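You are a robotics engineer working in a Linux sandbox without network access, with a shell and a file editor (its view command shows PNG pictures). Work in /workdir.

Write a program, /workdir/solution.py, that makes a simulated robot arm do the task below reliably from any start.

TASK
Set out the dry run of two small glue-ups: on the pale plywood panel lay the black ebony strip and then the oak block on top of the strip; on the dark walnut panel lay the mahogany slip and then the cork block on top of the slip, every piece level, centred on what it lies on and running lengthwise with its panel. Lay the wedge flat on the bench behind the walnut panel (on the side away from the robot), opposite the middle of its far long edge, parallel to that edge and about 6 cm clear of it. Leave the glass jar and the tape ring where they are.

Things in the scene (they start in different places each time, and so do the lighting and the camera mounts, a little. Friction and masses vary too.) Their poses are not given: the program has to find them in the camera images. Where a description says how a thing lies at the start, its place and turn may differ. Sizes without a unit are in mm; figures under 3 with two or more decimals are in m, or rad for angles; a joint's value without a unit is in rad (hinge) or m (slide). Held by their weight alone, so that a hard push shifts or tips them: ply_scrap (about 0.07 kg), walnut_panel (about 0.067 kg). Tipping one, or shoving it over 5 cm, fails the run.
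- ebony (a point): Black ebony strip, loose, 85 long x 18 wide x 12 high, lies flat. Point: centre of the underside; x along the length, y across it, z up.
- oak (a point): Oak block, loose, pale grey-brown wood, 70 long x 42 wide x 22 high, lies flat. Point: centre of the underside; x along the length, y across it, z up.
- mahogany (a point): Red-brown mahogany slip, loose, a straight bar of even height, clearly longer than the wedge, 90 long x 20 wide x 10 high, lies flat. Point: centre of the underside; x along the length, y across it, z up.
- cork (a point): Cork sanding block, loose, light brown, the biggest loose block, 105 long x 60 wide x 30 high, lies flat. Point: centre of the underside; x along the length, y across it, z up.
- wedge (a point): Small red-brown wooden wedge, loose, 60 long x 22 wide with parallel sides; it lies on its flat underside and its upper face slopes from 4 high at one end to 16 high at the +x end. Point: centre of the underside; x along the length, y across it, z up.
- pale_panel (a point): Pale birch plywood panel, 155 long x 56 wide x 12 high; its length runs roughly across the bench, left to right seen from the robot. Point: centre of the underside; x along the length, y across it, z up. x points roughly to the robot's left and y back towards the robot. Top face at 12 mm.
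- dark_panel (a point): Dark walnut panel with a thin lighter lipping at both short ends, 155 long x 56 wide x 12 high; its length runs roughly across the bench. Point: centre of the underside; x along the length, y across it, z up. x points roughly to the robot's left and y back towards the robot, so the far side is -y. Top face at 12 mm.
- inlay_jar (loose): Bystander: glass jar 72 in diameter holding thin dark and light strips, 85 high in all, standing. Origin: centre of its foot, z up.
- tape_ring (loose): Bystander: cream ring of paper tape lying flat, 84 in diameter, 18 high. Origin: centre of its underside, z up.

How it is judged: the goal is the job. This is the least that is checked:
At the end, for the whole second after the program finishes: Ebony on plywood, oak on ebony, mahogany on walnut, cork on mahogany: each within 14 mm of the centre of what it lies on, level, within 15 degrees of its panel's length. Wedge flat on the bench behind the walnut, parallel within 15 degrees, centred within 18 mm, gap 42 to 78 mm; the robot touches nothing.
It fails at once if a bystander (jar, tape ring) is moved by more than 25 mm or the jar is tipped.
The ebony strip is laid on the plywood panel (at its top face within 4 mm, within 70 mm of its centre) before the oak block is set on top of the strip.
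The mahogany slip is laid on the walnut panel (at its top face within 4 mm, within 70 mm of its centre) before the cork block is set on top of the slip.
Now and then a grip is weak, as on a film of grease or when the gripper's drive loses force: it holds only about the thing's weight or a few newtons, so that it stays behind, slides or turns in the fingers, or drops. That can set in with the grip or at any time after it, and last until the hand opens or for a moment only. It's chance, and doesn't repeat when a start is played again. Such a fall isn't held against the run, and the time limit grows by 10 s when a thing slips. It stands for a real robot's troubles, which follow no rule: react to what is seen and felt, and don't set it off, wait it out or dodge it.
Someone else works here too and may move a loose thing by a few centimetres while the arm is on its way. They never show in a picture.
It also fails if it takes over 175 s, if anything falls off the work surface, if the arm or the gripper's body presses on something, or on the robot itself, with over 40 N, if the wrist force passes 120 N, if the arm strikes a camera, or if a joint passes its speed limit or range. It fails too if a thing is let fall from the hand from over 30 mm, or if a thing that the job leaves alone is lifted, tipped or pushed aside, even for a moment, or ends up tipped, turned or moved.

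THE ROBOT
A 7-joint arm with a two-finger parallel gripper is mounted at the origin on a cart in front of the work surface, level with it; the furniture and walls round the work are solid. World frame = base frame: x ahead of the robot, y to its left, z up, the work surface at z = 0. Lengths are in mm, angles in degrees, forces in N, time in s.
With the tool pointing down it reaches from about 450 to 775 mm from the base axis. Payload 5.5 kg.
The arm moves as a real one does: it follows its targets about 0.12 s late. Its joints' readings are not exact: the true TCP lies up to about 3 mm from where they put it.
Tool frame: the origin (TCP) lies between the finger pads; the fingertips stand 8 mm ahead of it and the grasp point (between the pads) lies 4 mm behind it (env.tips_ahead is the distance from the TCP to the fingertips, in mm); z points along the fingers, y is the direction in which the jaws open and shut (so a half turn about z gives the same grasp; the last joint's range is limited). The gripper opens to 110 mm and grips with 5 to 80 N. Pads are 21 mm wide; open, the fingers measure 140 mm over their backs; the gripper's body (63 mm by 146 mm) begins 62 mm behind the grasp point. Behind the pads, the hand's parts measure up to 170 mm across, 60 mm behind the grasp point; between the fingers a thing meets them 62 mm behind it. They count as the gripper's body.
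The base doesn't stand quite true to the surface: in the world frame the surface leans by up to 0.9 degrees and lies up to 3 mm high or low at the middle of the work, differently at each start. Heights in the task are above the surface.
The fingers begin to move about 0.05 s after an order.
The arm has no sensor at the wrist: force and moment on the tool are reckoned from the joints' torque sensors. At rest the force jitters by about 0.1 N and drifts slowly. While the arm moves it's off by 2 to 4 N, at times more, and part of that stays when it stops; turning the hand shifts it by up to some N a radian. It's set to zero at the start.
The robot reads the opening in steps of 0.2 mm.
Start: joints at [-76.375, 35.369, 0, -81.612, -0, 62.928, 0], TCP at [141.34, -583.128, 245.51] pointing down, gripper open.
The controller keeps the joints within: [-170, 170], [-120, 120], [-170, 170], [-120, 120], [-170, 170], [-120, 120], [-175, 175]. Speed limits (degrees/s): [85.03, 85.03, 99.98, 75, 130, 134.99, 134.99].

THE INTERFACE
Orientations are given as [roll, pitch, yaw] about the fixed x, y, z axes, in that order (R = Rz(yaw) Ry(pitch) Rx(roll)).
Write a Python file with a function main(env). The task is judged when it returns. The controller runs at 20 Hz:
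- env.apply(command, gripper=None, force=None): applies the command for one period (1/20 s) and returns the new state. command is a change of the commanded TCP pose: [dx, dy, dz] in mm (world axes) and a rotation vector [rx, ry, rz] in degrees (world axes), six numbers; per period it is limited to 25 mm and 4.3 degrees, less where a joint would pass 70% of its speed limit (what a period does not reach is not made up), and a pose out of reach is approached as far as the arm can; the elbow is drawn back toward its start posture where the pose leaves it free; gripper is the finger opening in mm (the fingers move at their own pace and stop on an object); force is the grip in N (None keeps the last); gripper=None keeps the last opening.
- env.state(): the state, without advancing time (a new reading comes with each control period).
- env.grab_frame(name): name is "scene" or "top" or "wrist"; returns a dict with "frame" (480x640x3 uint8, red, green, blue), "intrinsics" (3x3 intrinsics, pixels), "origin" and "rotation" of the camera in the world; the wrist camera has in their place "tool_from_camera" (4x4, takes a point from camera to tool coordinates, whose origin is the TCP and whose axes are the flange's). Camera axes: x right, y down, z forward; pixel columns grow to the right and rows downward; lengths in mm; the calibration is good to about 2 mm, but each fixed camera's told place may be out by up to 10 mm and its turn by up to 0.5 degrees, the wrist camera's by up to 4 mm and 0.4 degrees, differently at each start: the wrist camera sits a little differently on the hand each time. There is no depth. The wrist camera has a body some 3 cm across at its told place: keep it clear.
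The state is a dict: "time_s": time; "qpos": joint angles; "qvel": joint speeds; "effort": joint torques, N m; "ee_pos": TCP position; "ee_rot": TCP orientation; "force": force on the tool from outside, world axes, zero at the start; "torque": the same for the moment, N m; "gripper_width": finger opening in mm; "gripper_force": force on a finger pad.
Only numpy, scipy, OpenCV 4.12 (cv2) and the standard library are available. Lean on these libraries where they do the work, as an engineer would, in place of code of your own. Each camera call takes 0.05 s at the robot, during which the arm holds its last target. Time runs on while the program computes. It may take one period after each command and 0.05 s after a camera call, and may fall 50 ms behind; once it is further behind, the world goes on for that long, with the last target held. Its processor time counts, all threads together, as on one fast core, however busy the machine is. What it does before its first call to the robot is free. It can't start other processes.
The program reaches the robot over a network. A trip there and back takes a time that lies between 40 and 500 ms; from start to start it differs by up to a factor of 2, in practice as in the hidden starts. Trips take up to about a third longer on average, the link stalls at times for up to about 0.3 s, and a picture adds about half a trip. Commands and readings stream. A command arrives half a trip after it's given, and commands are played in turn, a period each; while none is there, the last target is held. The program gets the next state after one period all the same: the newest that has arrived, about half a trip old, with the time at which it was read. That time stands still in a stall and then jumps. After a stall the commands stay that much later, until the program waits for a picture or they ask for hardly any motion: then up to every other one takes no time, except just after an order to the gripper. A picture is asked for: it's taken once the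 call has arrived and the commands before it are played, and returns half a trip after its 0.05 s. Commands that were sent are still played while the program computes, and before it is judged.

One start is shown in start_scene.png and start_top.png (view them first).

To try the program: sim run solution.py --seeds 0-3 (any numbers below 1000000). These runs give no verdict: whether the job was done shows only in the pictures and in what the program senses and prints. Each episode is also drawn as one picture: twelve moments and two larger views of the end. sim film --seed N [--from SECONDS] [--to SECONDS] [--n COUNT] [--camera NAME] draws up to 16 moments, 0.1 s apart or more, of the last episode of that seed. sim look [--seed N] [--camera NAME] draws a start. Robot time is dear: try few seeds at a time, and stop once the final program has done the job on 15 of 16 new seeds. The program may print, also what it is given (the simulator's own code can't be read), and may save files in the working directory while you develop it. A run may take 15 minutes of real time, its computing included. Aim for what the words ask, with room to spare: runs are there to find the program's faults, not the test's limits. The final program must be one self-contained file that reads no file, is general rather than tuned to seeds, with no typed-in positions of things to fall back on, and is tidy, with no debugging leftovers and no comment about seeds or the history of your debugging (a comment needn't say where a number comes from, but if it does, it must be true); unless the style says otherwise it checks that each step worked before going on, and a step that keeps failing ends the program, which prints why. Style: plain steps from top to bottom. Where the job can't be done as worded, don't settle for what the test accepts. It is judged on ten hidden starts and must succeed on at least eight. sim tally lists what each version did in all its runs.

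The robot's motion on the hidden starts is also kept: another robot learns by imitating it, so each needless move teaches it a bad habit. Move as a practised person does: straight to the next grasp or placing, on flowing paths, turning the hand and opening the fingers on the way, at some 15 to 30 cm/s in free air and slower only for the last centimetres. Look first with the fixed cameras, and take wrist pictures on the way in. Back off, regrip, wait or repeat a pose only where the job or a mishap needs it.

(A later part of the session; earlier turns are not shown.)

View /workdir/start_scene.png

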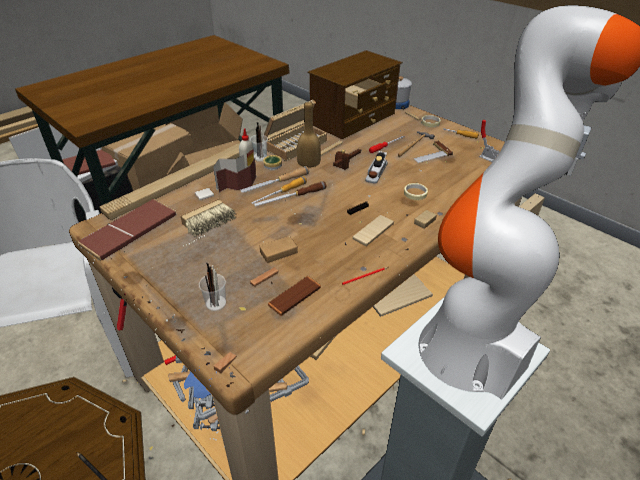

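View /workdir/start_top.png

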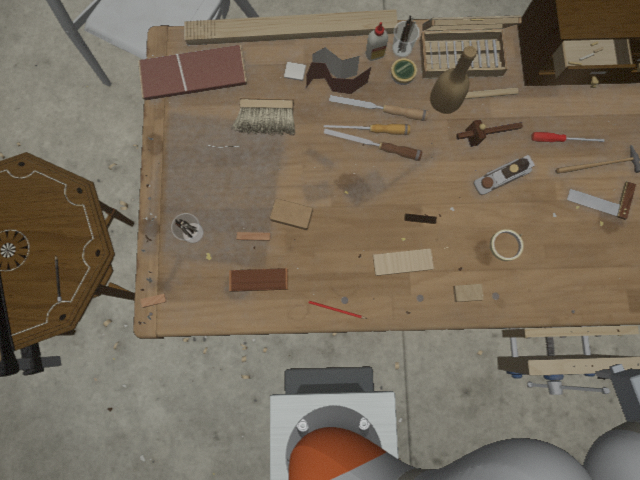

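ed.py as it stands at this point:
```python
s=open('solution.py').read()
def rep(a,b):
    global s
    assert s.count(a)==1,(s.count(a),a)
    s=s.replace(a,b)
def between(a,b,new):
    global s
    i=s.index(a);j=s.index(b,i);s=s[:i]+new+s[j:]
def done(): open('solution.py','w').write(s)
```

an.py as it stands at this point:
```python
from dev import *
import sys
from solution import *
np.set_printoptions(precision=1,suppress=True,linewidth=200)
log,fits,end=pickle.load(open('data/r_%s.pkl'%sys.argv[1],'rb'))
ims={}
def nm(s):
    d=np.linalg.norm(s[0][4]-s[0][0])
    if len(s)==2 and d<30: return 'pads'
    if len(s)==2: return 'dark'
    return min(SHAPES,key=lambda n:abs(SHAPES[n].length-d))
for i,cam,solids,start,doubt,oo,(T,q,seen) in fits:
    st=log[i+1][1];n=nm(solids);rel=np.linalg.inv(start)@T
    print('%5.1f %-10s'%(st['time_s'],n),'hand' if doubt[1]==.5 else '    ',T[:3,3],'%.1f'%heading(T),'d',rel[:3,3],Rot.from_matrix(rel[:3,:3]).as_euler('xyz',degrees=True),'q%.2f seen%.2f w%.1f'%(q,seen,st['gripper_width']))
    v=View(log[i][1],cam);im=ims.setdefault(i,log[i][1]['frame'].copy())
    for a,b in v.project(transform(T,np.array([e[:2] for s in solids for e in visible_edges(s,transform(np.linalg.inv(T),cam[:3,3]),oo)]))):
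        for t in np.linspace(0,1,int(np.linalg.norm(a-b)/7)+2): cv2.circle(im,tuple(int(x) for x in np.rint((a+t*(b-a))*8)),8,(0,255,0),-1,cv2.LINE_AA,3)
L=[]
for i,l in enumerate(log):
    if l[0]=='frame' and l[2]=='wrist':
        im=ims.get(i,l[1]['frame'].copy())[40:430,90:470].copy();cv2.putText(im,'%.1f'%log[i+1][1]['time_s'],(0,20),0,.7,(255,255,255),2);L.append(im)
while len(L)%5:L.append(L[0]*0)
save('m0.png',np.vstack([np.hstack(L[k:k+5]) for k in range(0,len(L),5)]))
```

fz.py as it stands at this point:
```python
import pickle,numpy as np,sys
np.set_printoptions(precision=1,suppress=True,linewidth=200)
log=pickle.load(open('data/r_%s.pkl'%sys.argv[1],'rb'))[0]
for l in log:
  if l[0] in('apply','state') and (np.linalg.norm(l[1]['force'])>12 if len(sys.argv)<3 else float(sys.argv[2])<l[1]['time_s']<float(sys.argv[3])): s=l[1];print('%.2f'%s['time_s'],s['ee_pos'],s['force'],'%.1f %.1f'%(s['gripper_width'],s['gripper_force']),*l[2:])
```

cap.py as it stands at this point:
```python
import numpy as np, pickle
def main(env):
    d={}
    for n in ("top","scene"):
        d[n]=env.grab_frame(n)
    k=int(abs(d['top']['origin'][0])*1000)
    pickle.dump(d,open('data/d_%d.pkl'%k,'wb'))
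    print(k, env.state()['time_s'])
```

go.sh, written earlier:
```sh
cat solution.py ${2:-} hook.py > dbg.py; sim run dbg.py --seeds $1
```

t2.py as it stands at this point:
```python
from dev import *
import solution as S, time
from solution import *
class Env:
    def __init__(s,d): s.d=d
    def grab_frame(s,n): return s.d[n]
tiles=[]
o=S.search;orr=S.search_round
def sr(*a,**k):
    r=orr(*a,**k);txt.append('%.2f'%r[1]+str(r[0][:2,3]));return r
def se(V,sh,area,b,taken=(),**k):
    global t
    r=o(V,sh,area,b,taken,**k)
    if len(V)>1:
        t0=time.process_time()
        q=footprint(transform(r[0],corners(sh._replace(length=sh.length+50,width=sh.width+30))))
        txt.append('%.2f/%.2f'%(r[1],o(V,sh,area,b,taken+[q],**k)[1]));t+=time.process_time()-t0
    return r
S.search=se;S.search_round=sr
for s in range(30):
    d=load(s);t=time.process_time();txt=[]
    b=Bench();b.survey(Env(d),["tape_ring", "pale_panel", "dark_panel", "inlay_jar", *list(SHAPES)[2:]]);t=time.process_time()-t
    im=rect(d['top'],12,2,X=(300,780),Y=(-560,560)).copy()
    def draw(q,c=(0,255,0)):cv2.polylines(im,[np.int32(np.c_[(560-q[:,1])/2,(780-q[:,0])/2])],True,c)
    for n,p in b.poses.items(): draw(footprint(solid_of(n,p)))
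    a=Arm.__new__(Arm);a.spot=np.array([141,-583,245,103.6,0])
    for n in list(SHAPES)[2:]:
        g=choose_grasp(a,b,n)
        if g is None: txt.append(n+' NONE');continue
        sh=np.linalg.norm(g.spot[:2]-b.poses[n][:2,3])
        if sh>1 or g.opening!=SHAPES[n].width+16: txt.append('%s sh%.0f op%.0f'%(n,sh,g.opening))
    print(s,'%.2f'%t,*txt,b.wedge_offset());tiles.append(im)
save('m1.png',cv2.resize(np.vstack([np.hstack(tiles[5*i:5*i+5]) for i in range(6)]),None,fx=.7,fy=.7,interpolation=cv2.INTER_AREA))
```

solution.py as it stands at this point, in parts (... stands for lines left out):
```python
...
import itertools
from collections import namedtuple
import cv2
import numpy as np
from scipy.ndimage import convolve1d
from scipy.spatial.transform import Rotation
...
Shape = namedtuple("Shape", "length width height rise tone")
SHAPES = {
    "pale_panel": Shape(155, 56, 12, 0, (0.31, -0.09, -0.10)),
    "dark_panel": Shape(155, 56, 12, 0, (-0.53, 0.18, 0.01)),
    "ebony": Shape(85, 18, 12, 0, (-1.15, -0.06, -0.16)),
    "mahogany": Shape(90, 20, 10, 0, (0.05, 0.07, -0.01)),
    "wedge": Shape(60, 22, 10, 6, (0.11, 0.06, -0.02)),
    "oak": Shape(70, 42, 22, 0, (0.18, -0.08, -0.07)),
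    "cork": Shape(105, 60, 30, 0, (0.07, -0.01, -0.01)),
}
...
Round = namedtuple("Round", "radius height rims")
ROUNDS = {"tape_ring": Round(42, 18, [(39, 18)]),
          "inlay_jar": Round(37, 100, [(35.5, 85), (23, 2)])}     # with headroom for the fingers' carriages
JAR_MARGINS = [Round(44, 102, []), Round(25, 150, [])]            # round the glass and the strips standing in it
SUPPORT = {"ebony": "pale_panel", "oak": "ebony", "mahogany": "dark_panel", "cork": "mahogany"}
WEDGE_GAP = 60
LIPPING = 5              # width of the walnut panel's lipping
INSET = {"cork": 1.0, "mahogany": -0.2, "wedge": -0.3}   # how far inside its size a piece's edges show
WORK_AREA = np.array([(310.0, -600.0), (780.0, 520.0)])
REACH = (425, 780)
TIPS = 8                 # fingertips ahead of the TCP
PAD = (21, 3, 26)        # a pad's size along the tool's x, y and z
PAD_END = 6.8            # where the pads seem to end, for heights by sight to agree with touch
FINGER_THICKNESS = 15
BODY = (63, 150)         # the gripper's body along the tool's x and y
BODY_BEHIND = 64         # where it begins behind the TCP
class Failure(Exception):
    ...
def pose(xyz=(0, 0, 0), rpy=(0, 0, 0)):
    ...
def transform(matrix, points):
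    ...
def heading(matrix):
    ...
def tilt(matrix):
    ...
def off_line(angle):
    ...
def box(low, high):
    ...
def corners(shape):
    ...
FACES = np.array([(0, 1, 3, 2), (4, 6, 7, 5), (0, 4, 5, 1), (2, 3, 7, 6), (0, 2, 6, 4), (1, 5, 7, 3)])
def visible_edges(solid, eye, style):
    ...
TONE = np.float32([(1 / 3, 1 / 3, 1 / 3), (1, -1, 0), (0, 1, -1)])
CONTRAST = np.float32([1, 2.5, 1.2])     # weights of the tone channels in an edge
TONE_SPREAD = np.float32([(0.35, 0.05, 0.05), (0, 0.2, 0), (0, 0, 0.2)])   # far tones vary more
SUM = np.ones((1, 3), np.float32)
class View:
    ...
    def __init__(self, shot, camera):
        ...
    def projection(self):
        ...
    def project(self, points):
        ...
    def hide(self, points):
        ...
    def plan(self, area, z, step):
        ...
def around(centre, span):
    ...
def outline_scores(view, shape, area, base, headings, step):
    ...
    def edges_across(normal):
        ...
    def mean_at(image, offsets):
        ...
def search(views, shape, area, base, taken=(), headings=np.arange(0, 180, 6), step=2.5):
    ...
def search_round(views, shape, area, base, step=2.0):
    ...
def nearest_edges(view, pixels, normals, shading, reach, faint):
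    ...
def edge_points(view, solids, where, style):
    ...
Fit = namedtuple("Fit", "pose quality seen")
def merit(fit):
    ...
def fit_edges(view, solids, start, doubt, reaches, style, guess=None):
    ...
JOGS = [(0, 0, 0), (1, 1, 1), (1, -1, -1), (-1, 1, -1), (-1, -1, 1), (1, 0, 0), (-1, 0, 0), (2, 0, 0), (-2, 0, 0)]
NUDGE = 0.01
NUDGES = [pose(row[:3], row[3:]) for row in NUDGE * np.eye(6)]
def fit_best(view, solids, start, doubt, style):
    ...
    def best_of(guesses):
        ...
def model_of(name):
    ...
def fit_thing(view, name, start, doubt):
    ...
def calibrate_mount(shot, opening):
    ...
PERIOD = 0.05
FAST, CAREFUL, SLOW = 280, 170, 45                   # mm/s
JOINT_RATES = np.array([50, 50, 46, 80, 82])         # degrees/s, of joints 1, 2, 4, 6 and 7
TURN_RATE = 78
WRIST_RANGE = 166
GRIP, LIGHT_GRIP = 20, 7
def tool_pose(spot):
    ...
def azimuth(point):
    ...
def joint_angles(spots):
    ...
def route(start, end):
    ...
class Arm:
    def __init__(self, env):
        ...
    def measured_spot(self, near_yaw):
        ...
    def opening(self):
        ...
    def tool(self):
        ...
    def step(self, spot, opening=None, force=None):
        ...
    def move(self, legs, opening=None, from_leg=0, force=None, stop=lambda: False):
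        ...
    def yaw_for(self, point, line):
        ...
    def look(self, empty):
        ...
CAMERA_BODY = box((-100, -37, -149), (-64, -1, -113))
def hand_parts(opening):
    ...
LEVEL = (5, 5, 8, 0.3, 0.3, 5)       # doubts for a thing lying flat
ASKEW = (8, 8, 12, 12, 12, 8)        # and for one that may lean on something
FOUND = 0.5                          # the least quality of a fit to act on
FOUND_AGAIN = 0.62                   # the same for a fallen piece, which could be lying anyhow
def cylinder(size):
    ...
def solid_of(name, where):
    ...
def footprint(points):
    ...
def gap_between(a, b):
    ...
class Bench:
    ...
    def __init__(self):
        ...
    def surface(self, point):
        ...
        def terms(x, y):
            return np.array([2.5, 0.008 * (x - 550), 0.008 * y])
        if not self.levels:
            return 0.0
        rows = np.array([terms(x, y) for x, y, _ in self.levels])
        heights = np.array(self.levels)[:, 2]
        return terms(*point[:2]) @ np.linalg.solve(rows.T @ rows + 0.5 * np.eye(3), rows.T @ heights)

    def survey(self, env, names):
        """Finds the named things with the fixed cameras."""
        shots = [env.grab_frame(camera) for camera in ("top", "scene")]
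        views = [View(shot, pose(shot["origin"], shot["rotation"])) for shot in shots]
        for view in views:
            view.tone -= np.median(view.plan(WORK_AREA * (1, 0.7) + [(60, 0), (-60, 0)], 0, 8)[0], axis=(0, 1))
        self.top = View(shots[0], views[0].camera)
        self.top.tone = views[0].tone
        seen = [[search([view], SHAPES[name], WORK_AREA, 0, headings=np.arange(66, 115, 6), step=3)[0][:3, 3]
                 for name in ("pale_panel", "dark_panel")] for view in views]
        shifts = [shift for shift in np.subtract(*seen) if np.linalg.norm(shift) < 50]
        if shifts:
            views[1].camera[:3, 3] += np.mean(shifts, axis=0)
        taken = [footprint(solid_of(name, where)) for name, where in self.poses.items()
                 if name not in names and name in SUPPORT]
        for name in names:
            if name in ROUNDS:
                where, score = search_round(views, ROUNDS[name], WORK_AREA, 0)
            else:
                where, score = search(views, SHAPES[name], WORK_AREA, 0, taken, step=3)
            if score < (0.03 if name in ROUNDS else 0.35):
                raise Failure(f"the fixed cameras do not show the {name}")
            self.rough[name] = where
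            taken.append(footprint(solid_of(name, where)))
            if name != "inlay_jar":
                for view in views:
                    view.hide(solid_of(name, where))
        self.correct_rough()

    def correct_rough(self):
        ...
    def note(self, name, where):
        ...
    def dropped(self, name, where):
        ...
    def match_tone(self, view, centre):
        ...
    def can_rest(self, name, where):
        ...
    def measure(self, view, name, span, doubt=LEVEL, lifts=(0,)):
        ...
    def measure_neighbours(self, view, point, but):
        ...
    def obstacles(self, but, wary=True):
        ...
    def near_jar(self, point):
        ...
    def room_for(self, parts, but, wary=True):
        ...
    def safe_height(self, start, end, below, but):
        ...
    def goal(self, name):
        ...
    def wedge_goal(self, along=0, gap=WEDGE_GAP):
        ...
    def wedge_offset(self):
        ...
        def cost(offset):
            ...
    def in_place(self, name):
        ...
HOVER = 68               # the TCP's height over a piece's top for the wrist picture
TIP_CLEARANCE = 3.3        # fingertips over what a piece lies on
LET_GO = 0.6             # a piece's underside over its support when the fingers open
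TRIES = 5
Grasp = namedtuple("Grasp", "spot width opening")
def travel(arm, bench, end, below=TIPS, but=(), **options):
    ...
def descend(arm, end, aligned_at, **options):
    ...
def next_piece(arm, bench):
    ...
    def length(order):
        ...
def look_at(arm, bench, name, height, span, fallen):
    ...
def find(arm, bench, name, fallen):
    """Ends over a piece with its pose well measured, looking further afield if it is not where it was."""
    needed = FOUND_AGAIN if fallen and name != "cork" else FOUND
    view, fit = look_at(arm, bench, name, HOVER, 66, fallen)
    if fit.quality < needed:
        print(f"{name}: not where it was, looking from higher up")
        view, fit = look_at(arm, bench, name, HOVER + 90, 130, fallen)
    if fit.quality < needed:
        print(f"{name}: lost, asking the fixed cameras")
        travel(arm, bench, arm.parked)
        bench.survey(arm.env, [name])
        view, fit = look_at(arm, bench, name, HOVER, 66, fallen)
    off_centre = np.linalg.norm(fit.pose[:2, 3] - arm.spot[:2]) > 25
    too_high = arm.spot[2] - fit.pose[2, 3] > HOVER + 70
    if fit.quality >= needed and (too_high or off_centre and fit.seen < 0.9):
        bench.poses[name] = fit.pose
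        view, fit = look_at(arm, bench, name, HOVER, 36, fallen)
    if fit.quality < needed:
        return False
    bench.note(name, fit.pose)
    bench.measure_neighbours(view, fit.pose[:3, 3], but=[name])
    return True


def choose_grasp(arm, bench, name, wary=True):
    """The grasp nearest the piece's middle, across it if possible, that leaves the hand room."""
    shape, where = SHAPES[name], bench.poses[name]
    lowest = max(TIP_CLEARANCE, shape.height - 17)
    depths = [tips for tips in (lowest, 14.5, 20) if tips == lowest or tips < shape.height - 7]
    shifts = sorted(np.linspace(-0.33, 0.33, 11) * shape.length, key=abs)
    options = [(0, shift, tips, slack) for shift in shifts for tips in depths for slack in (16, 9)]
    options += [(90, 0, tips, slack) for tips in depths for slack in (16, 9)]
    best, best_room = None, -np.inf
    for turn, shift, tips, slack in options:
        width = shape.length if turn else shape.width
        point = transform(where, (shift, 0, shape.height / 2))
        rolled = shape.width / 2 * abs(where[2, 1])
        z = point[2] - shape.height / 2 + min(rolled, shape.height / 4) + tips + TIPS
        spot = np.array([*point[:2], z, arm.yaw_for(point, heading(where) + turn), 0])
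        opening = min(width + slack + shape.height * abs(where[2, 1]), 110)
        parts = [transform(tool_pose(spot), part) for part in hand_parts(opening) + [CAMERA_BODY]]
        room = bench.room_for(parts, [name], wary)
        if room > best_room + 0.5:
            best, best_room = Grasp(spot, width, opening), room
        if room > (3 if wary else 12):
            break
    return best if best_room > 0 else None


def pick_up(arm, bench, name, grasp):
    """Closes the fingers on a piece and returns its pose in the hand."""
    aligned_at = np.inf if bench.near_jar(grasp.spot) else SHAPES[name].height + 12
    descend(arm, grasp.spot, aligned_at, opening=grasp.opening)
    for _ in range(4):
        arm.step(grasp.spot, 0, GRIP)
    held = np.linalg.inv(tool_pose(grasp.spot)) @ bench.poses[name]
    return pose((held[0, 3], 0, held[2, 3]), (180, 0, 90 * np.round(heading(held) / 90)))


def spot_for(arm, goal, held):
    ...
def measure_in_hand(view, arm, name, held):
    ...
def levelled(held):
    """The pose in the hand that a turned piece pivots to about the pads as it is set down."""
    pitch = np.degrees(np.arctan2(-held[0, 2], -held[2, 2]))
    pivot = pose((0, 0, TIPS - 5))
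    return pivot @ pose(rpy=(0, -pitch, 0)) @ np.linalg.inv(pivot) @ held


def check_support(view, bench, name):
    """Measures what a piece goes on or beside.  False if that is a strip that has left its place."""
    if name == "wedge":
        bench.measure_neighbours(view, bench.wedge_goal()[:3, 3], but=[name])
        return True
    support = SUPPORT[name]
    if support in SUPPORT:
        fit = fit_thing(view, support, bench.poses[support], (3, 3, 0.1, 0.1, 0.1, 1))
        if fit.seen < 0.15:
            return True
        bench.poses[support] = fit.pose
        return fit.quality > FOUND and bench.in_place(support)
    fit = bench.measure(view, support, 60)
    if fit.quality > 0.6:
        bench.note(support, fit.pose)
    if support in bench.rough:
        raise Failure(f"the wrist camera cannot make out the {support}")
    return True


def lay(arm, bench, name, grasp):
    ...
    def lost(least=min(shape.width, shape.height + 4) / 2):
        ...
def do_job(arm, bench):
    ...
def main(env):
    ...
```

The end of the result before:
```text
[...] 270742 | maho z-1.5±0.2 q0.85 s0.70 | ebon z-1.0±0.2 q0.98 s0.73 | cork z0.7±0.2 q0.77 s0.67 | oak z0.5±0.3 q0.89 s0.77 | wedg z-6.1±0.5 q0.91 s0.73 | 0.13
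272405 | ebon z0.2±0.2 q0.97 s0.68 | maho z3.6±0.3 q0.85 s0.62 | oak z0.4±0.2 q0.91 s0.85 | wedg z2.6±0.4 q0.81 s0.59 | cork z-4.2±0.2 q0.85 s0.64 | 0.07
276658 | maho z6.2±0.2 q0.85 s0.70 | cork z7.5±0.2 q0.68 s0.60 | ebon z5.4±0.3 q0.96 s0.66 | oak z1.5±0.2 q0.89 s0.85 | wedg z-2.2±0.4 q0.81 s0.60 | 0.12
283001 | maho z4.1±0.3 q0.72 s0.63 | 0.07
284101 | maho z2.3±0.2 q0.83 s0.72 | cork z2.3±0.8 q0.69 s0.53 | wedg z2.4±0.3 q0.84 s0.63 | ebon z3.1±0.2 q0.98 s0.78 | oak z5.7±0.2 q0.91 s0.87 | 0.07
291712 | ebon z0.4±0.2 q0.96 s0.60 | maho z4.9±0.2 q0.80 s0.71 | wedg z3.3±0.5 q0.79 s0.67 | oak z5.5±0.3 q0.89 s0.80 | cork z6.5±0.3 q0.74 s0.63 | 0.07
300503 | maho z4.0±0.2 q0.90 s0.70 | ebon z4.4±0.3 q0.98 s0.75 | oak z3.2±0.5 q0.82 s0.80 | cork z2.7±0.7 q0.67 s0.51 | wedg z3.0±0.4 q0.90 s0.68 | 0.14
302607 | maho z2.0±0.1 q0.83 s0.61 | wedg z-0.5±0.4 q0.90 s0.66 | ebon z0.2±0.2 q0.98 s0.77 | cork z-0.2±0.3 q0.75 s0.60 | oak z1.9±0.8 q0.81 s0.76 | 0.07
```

```bash
cd /workdir; python3 - <<'E'
from ed import *
rep("arm.spot[:2]) > 25","arm.spot[:2]) > 15");rep("fit.seen < 0.9)","fit.seen < 0.87)")
done()
E
sed -i 's/n\[1\]+3/n[1]+2/g' inj.py; for s in 16 20; do bash go.sh $s inj.py; done
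```

```text
seed 16: ran (79.13 s, 5.07 s of it while the program computed)
  peaks (forces smoothed over 0.04 s; joint_speed as a share of its limit): {'wrist_N': 37.26, 'joint_speed': 0.61}; upsets: ['ebony_offcut was moved 20 mm at 3.1 s']
  printed:
    1.1 {'ebony': ('turn', -25), 'oak': ('drop', -7), 'mahogany': ('land', 2), 'cork': ('drop', -8), 'wedge': ('drop', -4)}
    8.5 ebony: turned 9 degrees in the fingers
    9.7 ebony: laid
    15.9 mahogany: slipped out of the fingers
    16.0 mahogany: not in place yet
    20.2 mahogany: laid
    24.9 oak: slipped out of the fingers
    25.0 oak: not in place yet
    27.7 oak: slipped out of the fingers
    27.9 oak: not in place yet
    30.3 oak: slipped out of the fingers
    30.4 oak: not in place yet
    34.9 oak: laid
    40.7 wedge: slipped out of the fingers
    40.7 wedge: not in place yet
    45.3 wedge: laid
    49.5 cork: slipped out of the fingers
    49.7 cork: not in place yet
    52.7 cork: slipped out of the fingers
    52.9 cork: not in place yet
    56.4 mahogany: no longer in place, putting the cork back
    58.8 cork: not in place yet
    65.3 mahogany: laid
    70.5 wedge: laid
    77.0 cork: laid
    77.0 done
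    LOG 261263 8.0
seed 16 drawn, picture: /workdir/pics/film_50_16.png
1 run
seed 20: ran (85.72 s, 5.44 s of it while the program computed)
  peaks (forces smoothed over 0.04 s; joint_speed as a share of its limit): {'wrist_N': 12.12, 'joint_speed': 0.66}; upsets: ['ebony_offcut was moved 26 mm at 6.1 s']
  printed:
    1.2 {'ebony': ('turn', -25), 'oak': ('drop', -7), 'mahogany': ('land', 2), 'cork': ('drop', -8), 'wedge': ('drop', -4)}
    7.9 mahogany: slipped out of the fingers
    8.0 mahogany: not in place yet
    12.6 mahogany: laid
    17.2 wedge: slipped out of the fingers
    17.2 wedge: not in place yet
    22.1 wedge: laid
    28.0 ebony: turned 8 degrees in the fingers
    29.3 ebony: laid
    34.4 cork: slipped out of the fingers
    34.6 cork: not in place yet
    38.5 mahogany: no longer in place, putting the cork back
    41.4 cork: not in place yet
    47.4 mahogany: laid
    53.4 oak: slipped out of the fingers
    53.4 oak: not in place yet
    57.3 oak: turned 44 degrees in the fingers
    57.3 ebony: no longer in place, putting the oak back
    60.8 oak: not in place yet
    63.2 wedge: laid
    68.8 ebony: laid
    75.8 cork: laid
    83.5 oak: laid
    83.5 done
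    LOG 283001 8.0
seed 20 drawn, picture: /workdir/pics/film_51_20.png
1 run
```

```bash
cd /workdir; python3 an.py 261263 >/dev/null; python3 -c "
import cv2
m=cv2.imread('m0.png')[390:];a=cv2.imread('pics/film_50_16.png')[675:];b=cv2.imread('pics/film_51_20.png')[675:]
cv2.imwrite('m0.png',cv2.resize(m,None,fx=.75,fy=.75,interpolation=cv2.INTER_AREA));cv2.imwrite('m1.png',np.vstack([a,b]) if (np:=__import__('numpy')) else 0)"; python3 fz.py 261263; sim tally | tail -3
```

View /workdir/m0.png

View /workdir/m1.png

```text
9.42 [ 460.  -184.2   28.3] [-4.1  0.4 14.7] 17.9 7.0 [0. 0. 0. 0. 0. 0.] None None
9.47 [ 460.  -184.3   27.6] [-5.   0.3 14.6] 17.9 7.0 [0. 0. 0. 0. 0. 0.] None None
27.48 [ 509.9 -149.2   38.7] [-5.9 -0.5 13.3] 19.4 20.6 [0.  0.  3.2 0.  0.  0. ] None None
27.53 [ 510.  -149.2   38.8] [-5.3 -0.3 13.1] 18.4 20.5 [0.  0.  5.3 0.  0.  0. ] None None
52.22 [512.7 165.4  39.1] [ 1.6 -0.1 25.2] 58.6 25.8 [0.  0.  1.4 0.  0.  0. ] None None
52.27 [514.  165.7  40. ] [ 7.6  0.9 38.8] 52.5 30.2 [0.  0.  3.2 0.  0.  0. ] None None
52.33 [514.3 165.8  40.2] [ 8.   1.3 37. ] 51.5 29.8 [-0.  -0.   5.3  0.   0.  -0. ] None None
52.37 [514.3 165.8  40.4] [ 8.7  1.7 30.1] 51.1 26.6 [-0.6 -0.2  6.8 -0.  -0.  -0.1] None None
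version 10, dbg.py: 1 runs, on seeds 20; peak wrist force 3 N, highest fall 0 mm, largest shift of a thing to be left alone 0 mm
version 11, dbg.py: 2 runs, on seeds 16,20; peak wrist force 37 N, highest fall 44 mm, largest shift of a thing to be left alone 0 mm
The program as it stands hasn't run.
```

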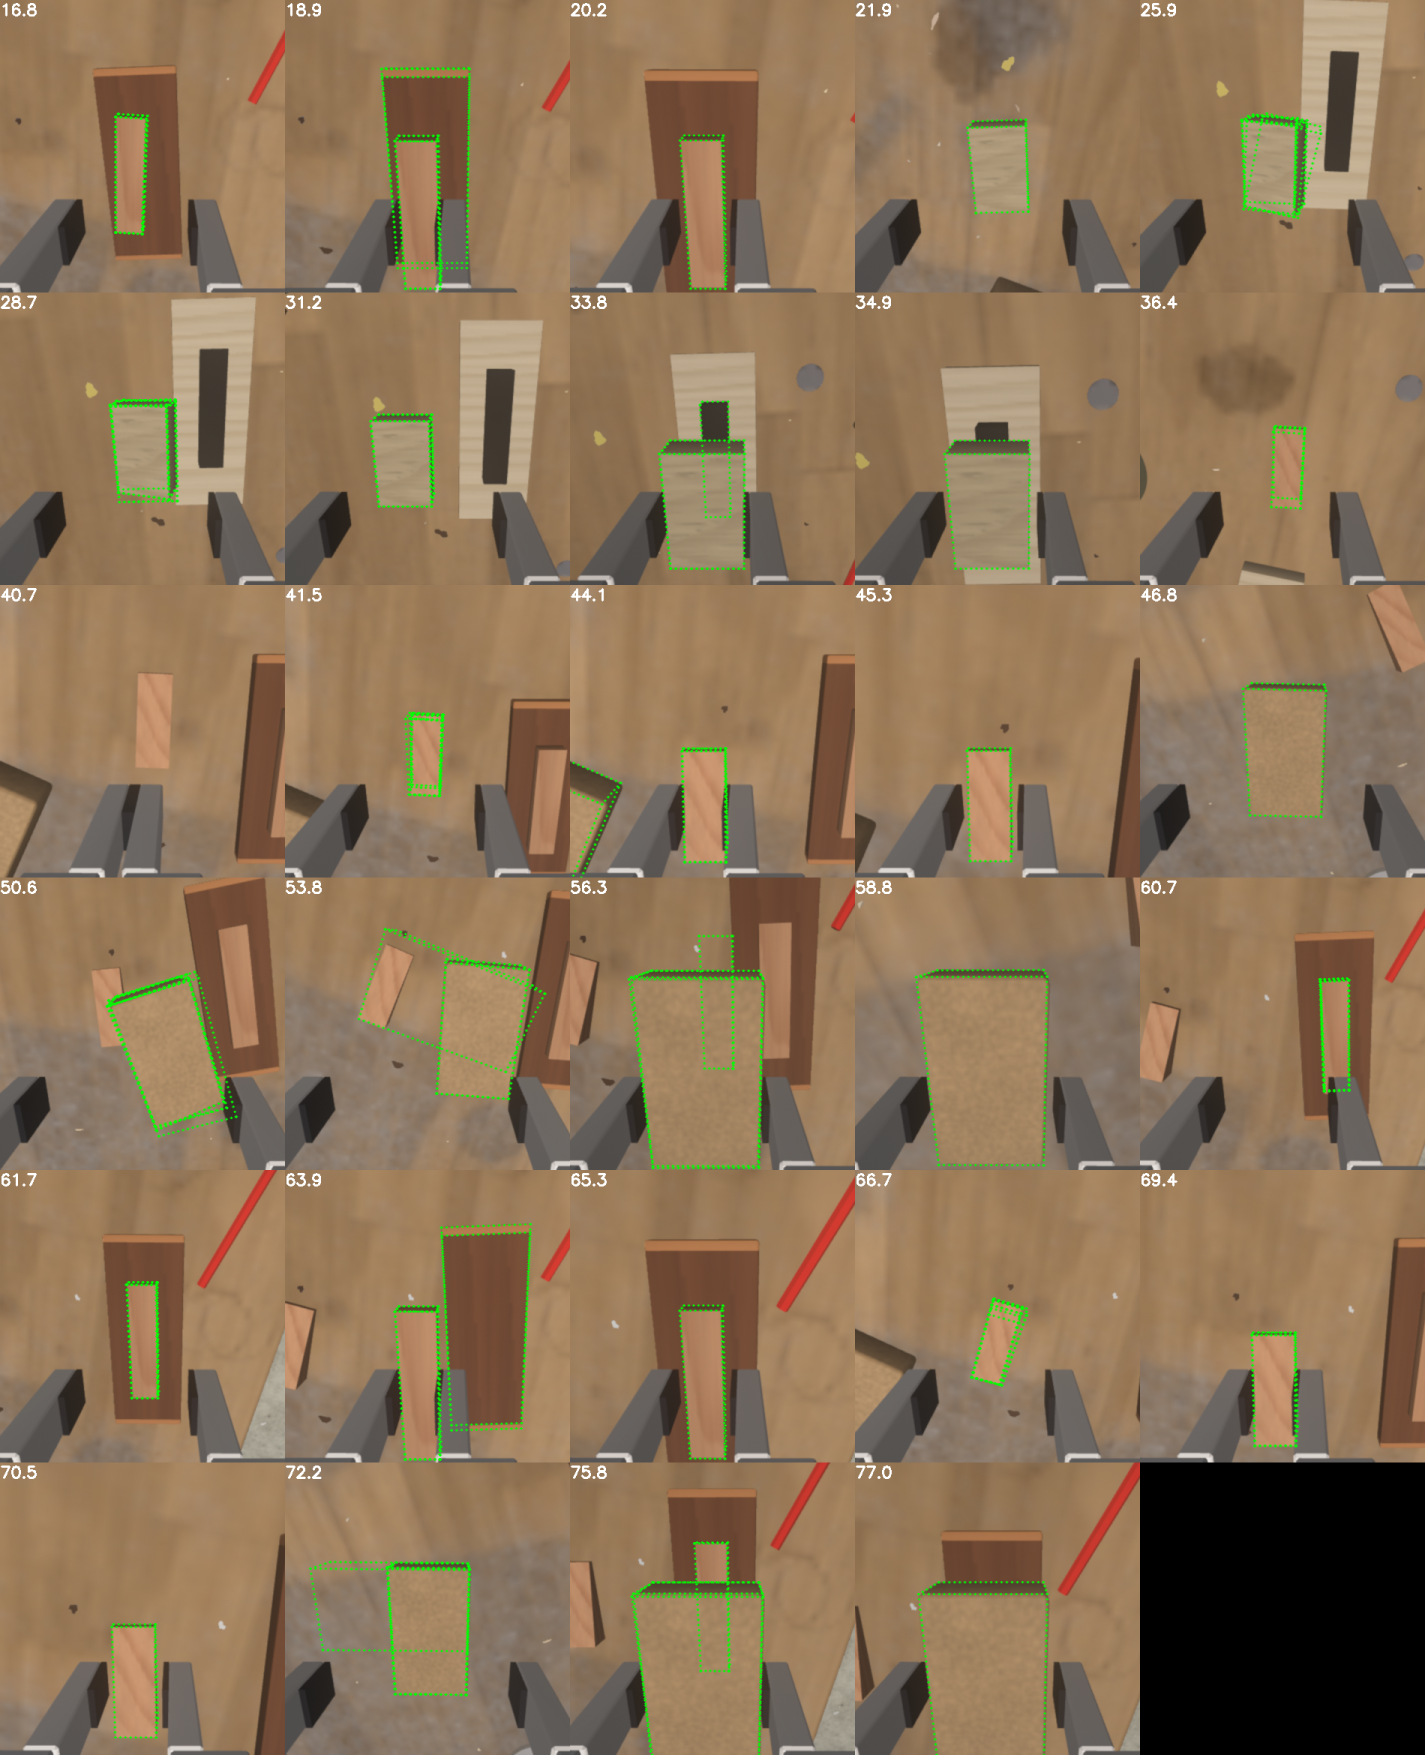

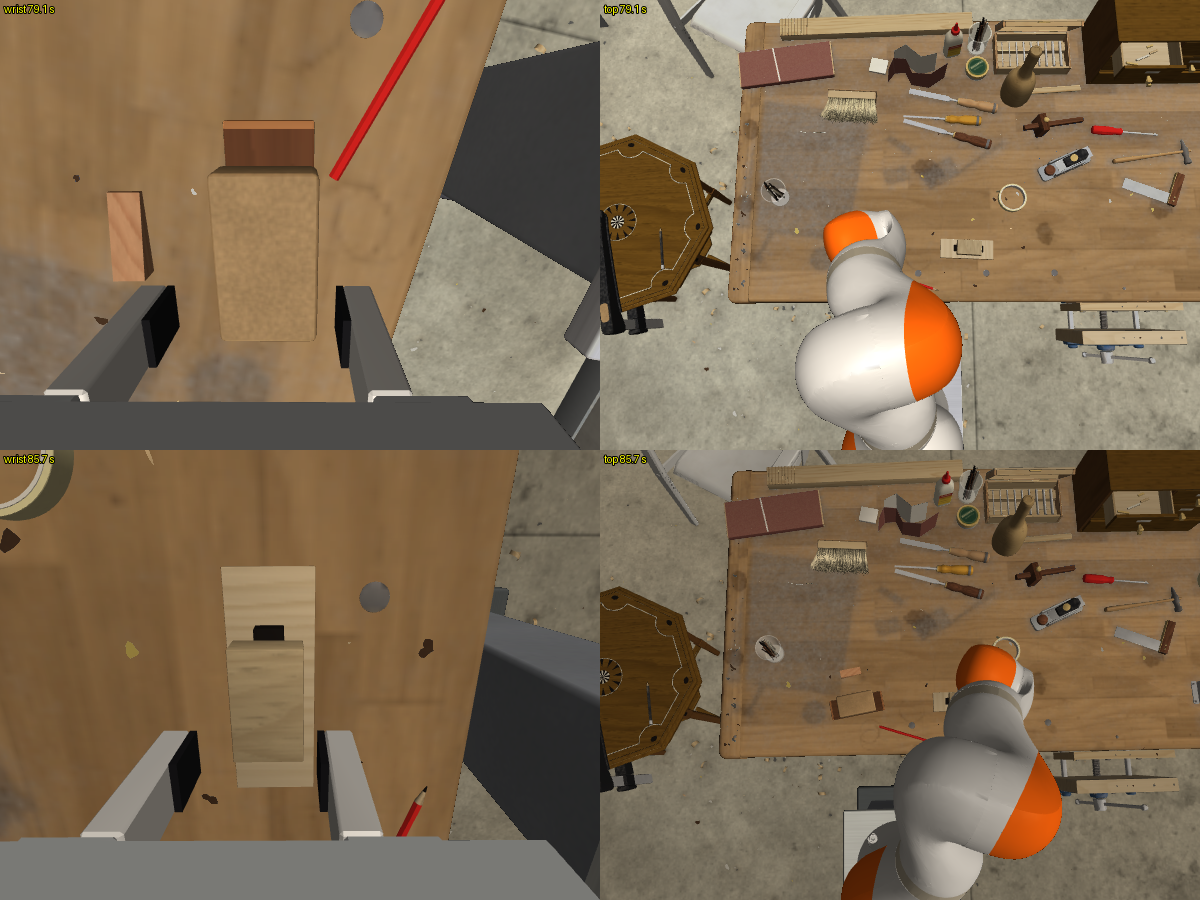

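```bash
cd /workdir; python3 - <<'E'
from ed import *
between("    options = [(0, shift","    best, best_room = None",'''    across = [(0, shift, tips, slack) for shift in shifts for tips in depths for slack in (16, 9)]
    by_ends = [(90, 0, tips, slack) for tips in depths for slack in (16, 9)]
    rolled = abs(where[2, 1]) > 0.15          # leaning sideways, only its ends stand upright
''')
rep("for turn, shift, tips, slack in options:","for turn, shift, tips, slack in by_ends + across if rolled else across + by_ends:")
rep('''        rolled = shape.width / 2 * abs(where[2, 1])
        z = point[2] - shape.height / 2 + min(rolled, shape.height / 4) + tips + TIPS
''','''        z = point[2] - shape.height / 2 + tips + TIPS
''')
rep("min(width + slack + shape.height * abs(where[2, 1]), 110)","min(width + slack + shape.height * abs(where[2, 0 if turn else 1]), 110)")
rep("if room > (3 if wary else 12):","if room > (3 if wary else 12):")
rep('''    return pose((held[0, 3], 0, held[2, 3]), (180, 0, 90 * np.round(heading(held) / 90)))
''','''    squared = pose(rpy=(180, 0, 90 * np.round(heading(held) / 90)))
    return pose((held[0, 3], 0, held[2, 3]), (0, pitch_in_hand(held), 0)) @ squared
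''')
rep('''    pitch = np.degrees(np.arctan2(-held[0, 2], -held[2, 2]))
''','')
rep("(0, -pitch, 0)","(0, -pitch_in_hand(held), 0)")
rep("def pick_up(",'''def pitch_in_hand(held):
    return np.degrees(np.arctan2(-held[0, 2], -held[2, 2]))


def pick_up(''')
rep('''        bench.note(support, fit.pose)
''','''        bench.note(support, fit.pose)
        if name == "mahogany" and "wedge" in bench.laid and not bench.in_place("wedge"):
            bench.laid.discard("wedge")
''')
rep('''    def survey(self, env, names):
        """Finds the named things with the fixed cameras."""''','''    def survey(self, env, names):
        """Finds the named things with the fixed cameras, away from where they were already sought."""''')
rep('''        for name in names:
            if name in ROUNDS:''','''        taken += [footprint(box(self.poses[name][:3, 3] - 40, self.poses[name][:3, 3] + 40))
                  for name in names if name in self.rough]
        for name in names:
            if name in ROUNDS:''')
done()
E
sim run cap.py --seeds 100-129 | grep -v -e peaks -e printed -e seed -e run | awk '{printf "%s,",$1}' > newids; python3 - <<'E'
s=open('/workdir/dev.py').read()
s=s.replace("def load(","ids+=[%s]\ndef load("%open('/workdir/newids').read())
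open('/workdir/dev.py','w').write(s)
t=open('/workdir/t2.py').read()
t=t.replace("txt.append('%.2f/%.2f'%(r[1],o(V,sh,area,b,taken+[q],**k)[1]))","r2=o(V,sh,area,b,taken+[q],**k);txt.append('%.2f/%.2f'%(r[1],r2[1])+('!!'+str(r[0][:2,3])+str(r2[0][:2,3]) if r[1]-r2[1]<.13 else ''))").replace("range(30)","range(60)").replace("+str(r[0][:2,3]));return r\ndef se",");return r\ndef se").replace("tiles[5*i:5*i+5]","tiles[30+5*i:35+5*i]")
open('/workdir/t2.py','w').write(t)
E
OMP_NUM_THREADS=1 python3 t2.py | grep -v '^[^!N]*[0-9] (0, 60)$'
```

View /workdir/m1.png

```text
2 0.69 0.23 0.80/0.36 0.79/0.30 0.10 0.61/0.35 0.71/0.45 0.65/0.38 0.78/0.33 0.60/0.56!![ 493. -474.][367. 483.] (0, 60)
3 0.69 0.29 0.78/0.33 0.79/0.30 0.15 0.61/0.38 0.68/0.45 0.63/0.36 0.80/0.33 0.78/0.45 ebony NONE (0, 60)
15 0.73 0.28 0.83/0.46 0.72/0.32 0.13 0.47/0.31 0.73/0.46 0.72/0.38 0.83/0.33 0.74/0.50 (15, 57)
18 0.66 0.28 0.82/0.34 0.81/0.33 0.12 0.71/0.35 0.74/0.50 0.70/0.37 0.76/0.33 0.74/0.46 cork NONE (0, 60)
19 0.71 0.28 0.87/0.36 0.72/0.30 0.13 0.62/0.32 0.66/0.54!![ 661. -195.][391. 480.] 0.65/0.37 0.79/0.35 0.72/0.45 (0, 60)
23 0.74 0.25 0.81/0.40 0.85/0.29 0.13 0.65/0.36 0.58/0.52!![ 406. -471.][454. 387.] 0.70/0.35 0.77/0.35 0.59/0.46 (0, 60)
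28 0.70 0.26 0.85/0.37 0.85/0.35 0.14 0.83/0.35 0.79/0.44 0.65/0.35 0.83/0.33 0.57/0.49!![367. 255.][331. 465.] (0, 60)
32 0.69 0.25 0.84/0.33 0.70/0.28 0.14 0.59/0.32 0.72/0.48 0.71/0.37 0.80/0.32 0.61/0.52!![ 682. -174.][370. 486.] (0, 60)
42 0.69 0.27 0.84/0.40 0.83/0.32 0.15 0.72/0.36 0.74/0.43 0.64/0.34 0.80/0.35 0.76/0.44 cork NONE (0, 60)
46 0.71 0.29 0.82/0.34 0.71/0.29 0.16 0.58/0.36 0.70/0.45 0.70/0.35 0.76/0.33 0.53/0.45!![ 370. -375.][352. 483.] (0, 60)
51 0.75 0.25 0.79/0.35 0.75/0.29 0.13 0.48/0.36!![ 433. -444.][613. 399.] 0.77/0.46 0.74/0.34 0.78/0.31 0.66/0.46 mahogany sh0 op106 (0, 60)
53 0.73 0.26 0.79/0.33 0.84/0.34 0.15 0.61/0.34 0.55/0.49!![ 373. -378.][442. 333.] 0.66/0.35 0.79/0.36 0.73/0.50 wedge NONE (0, 60)
```

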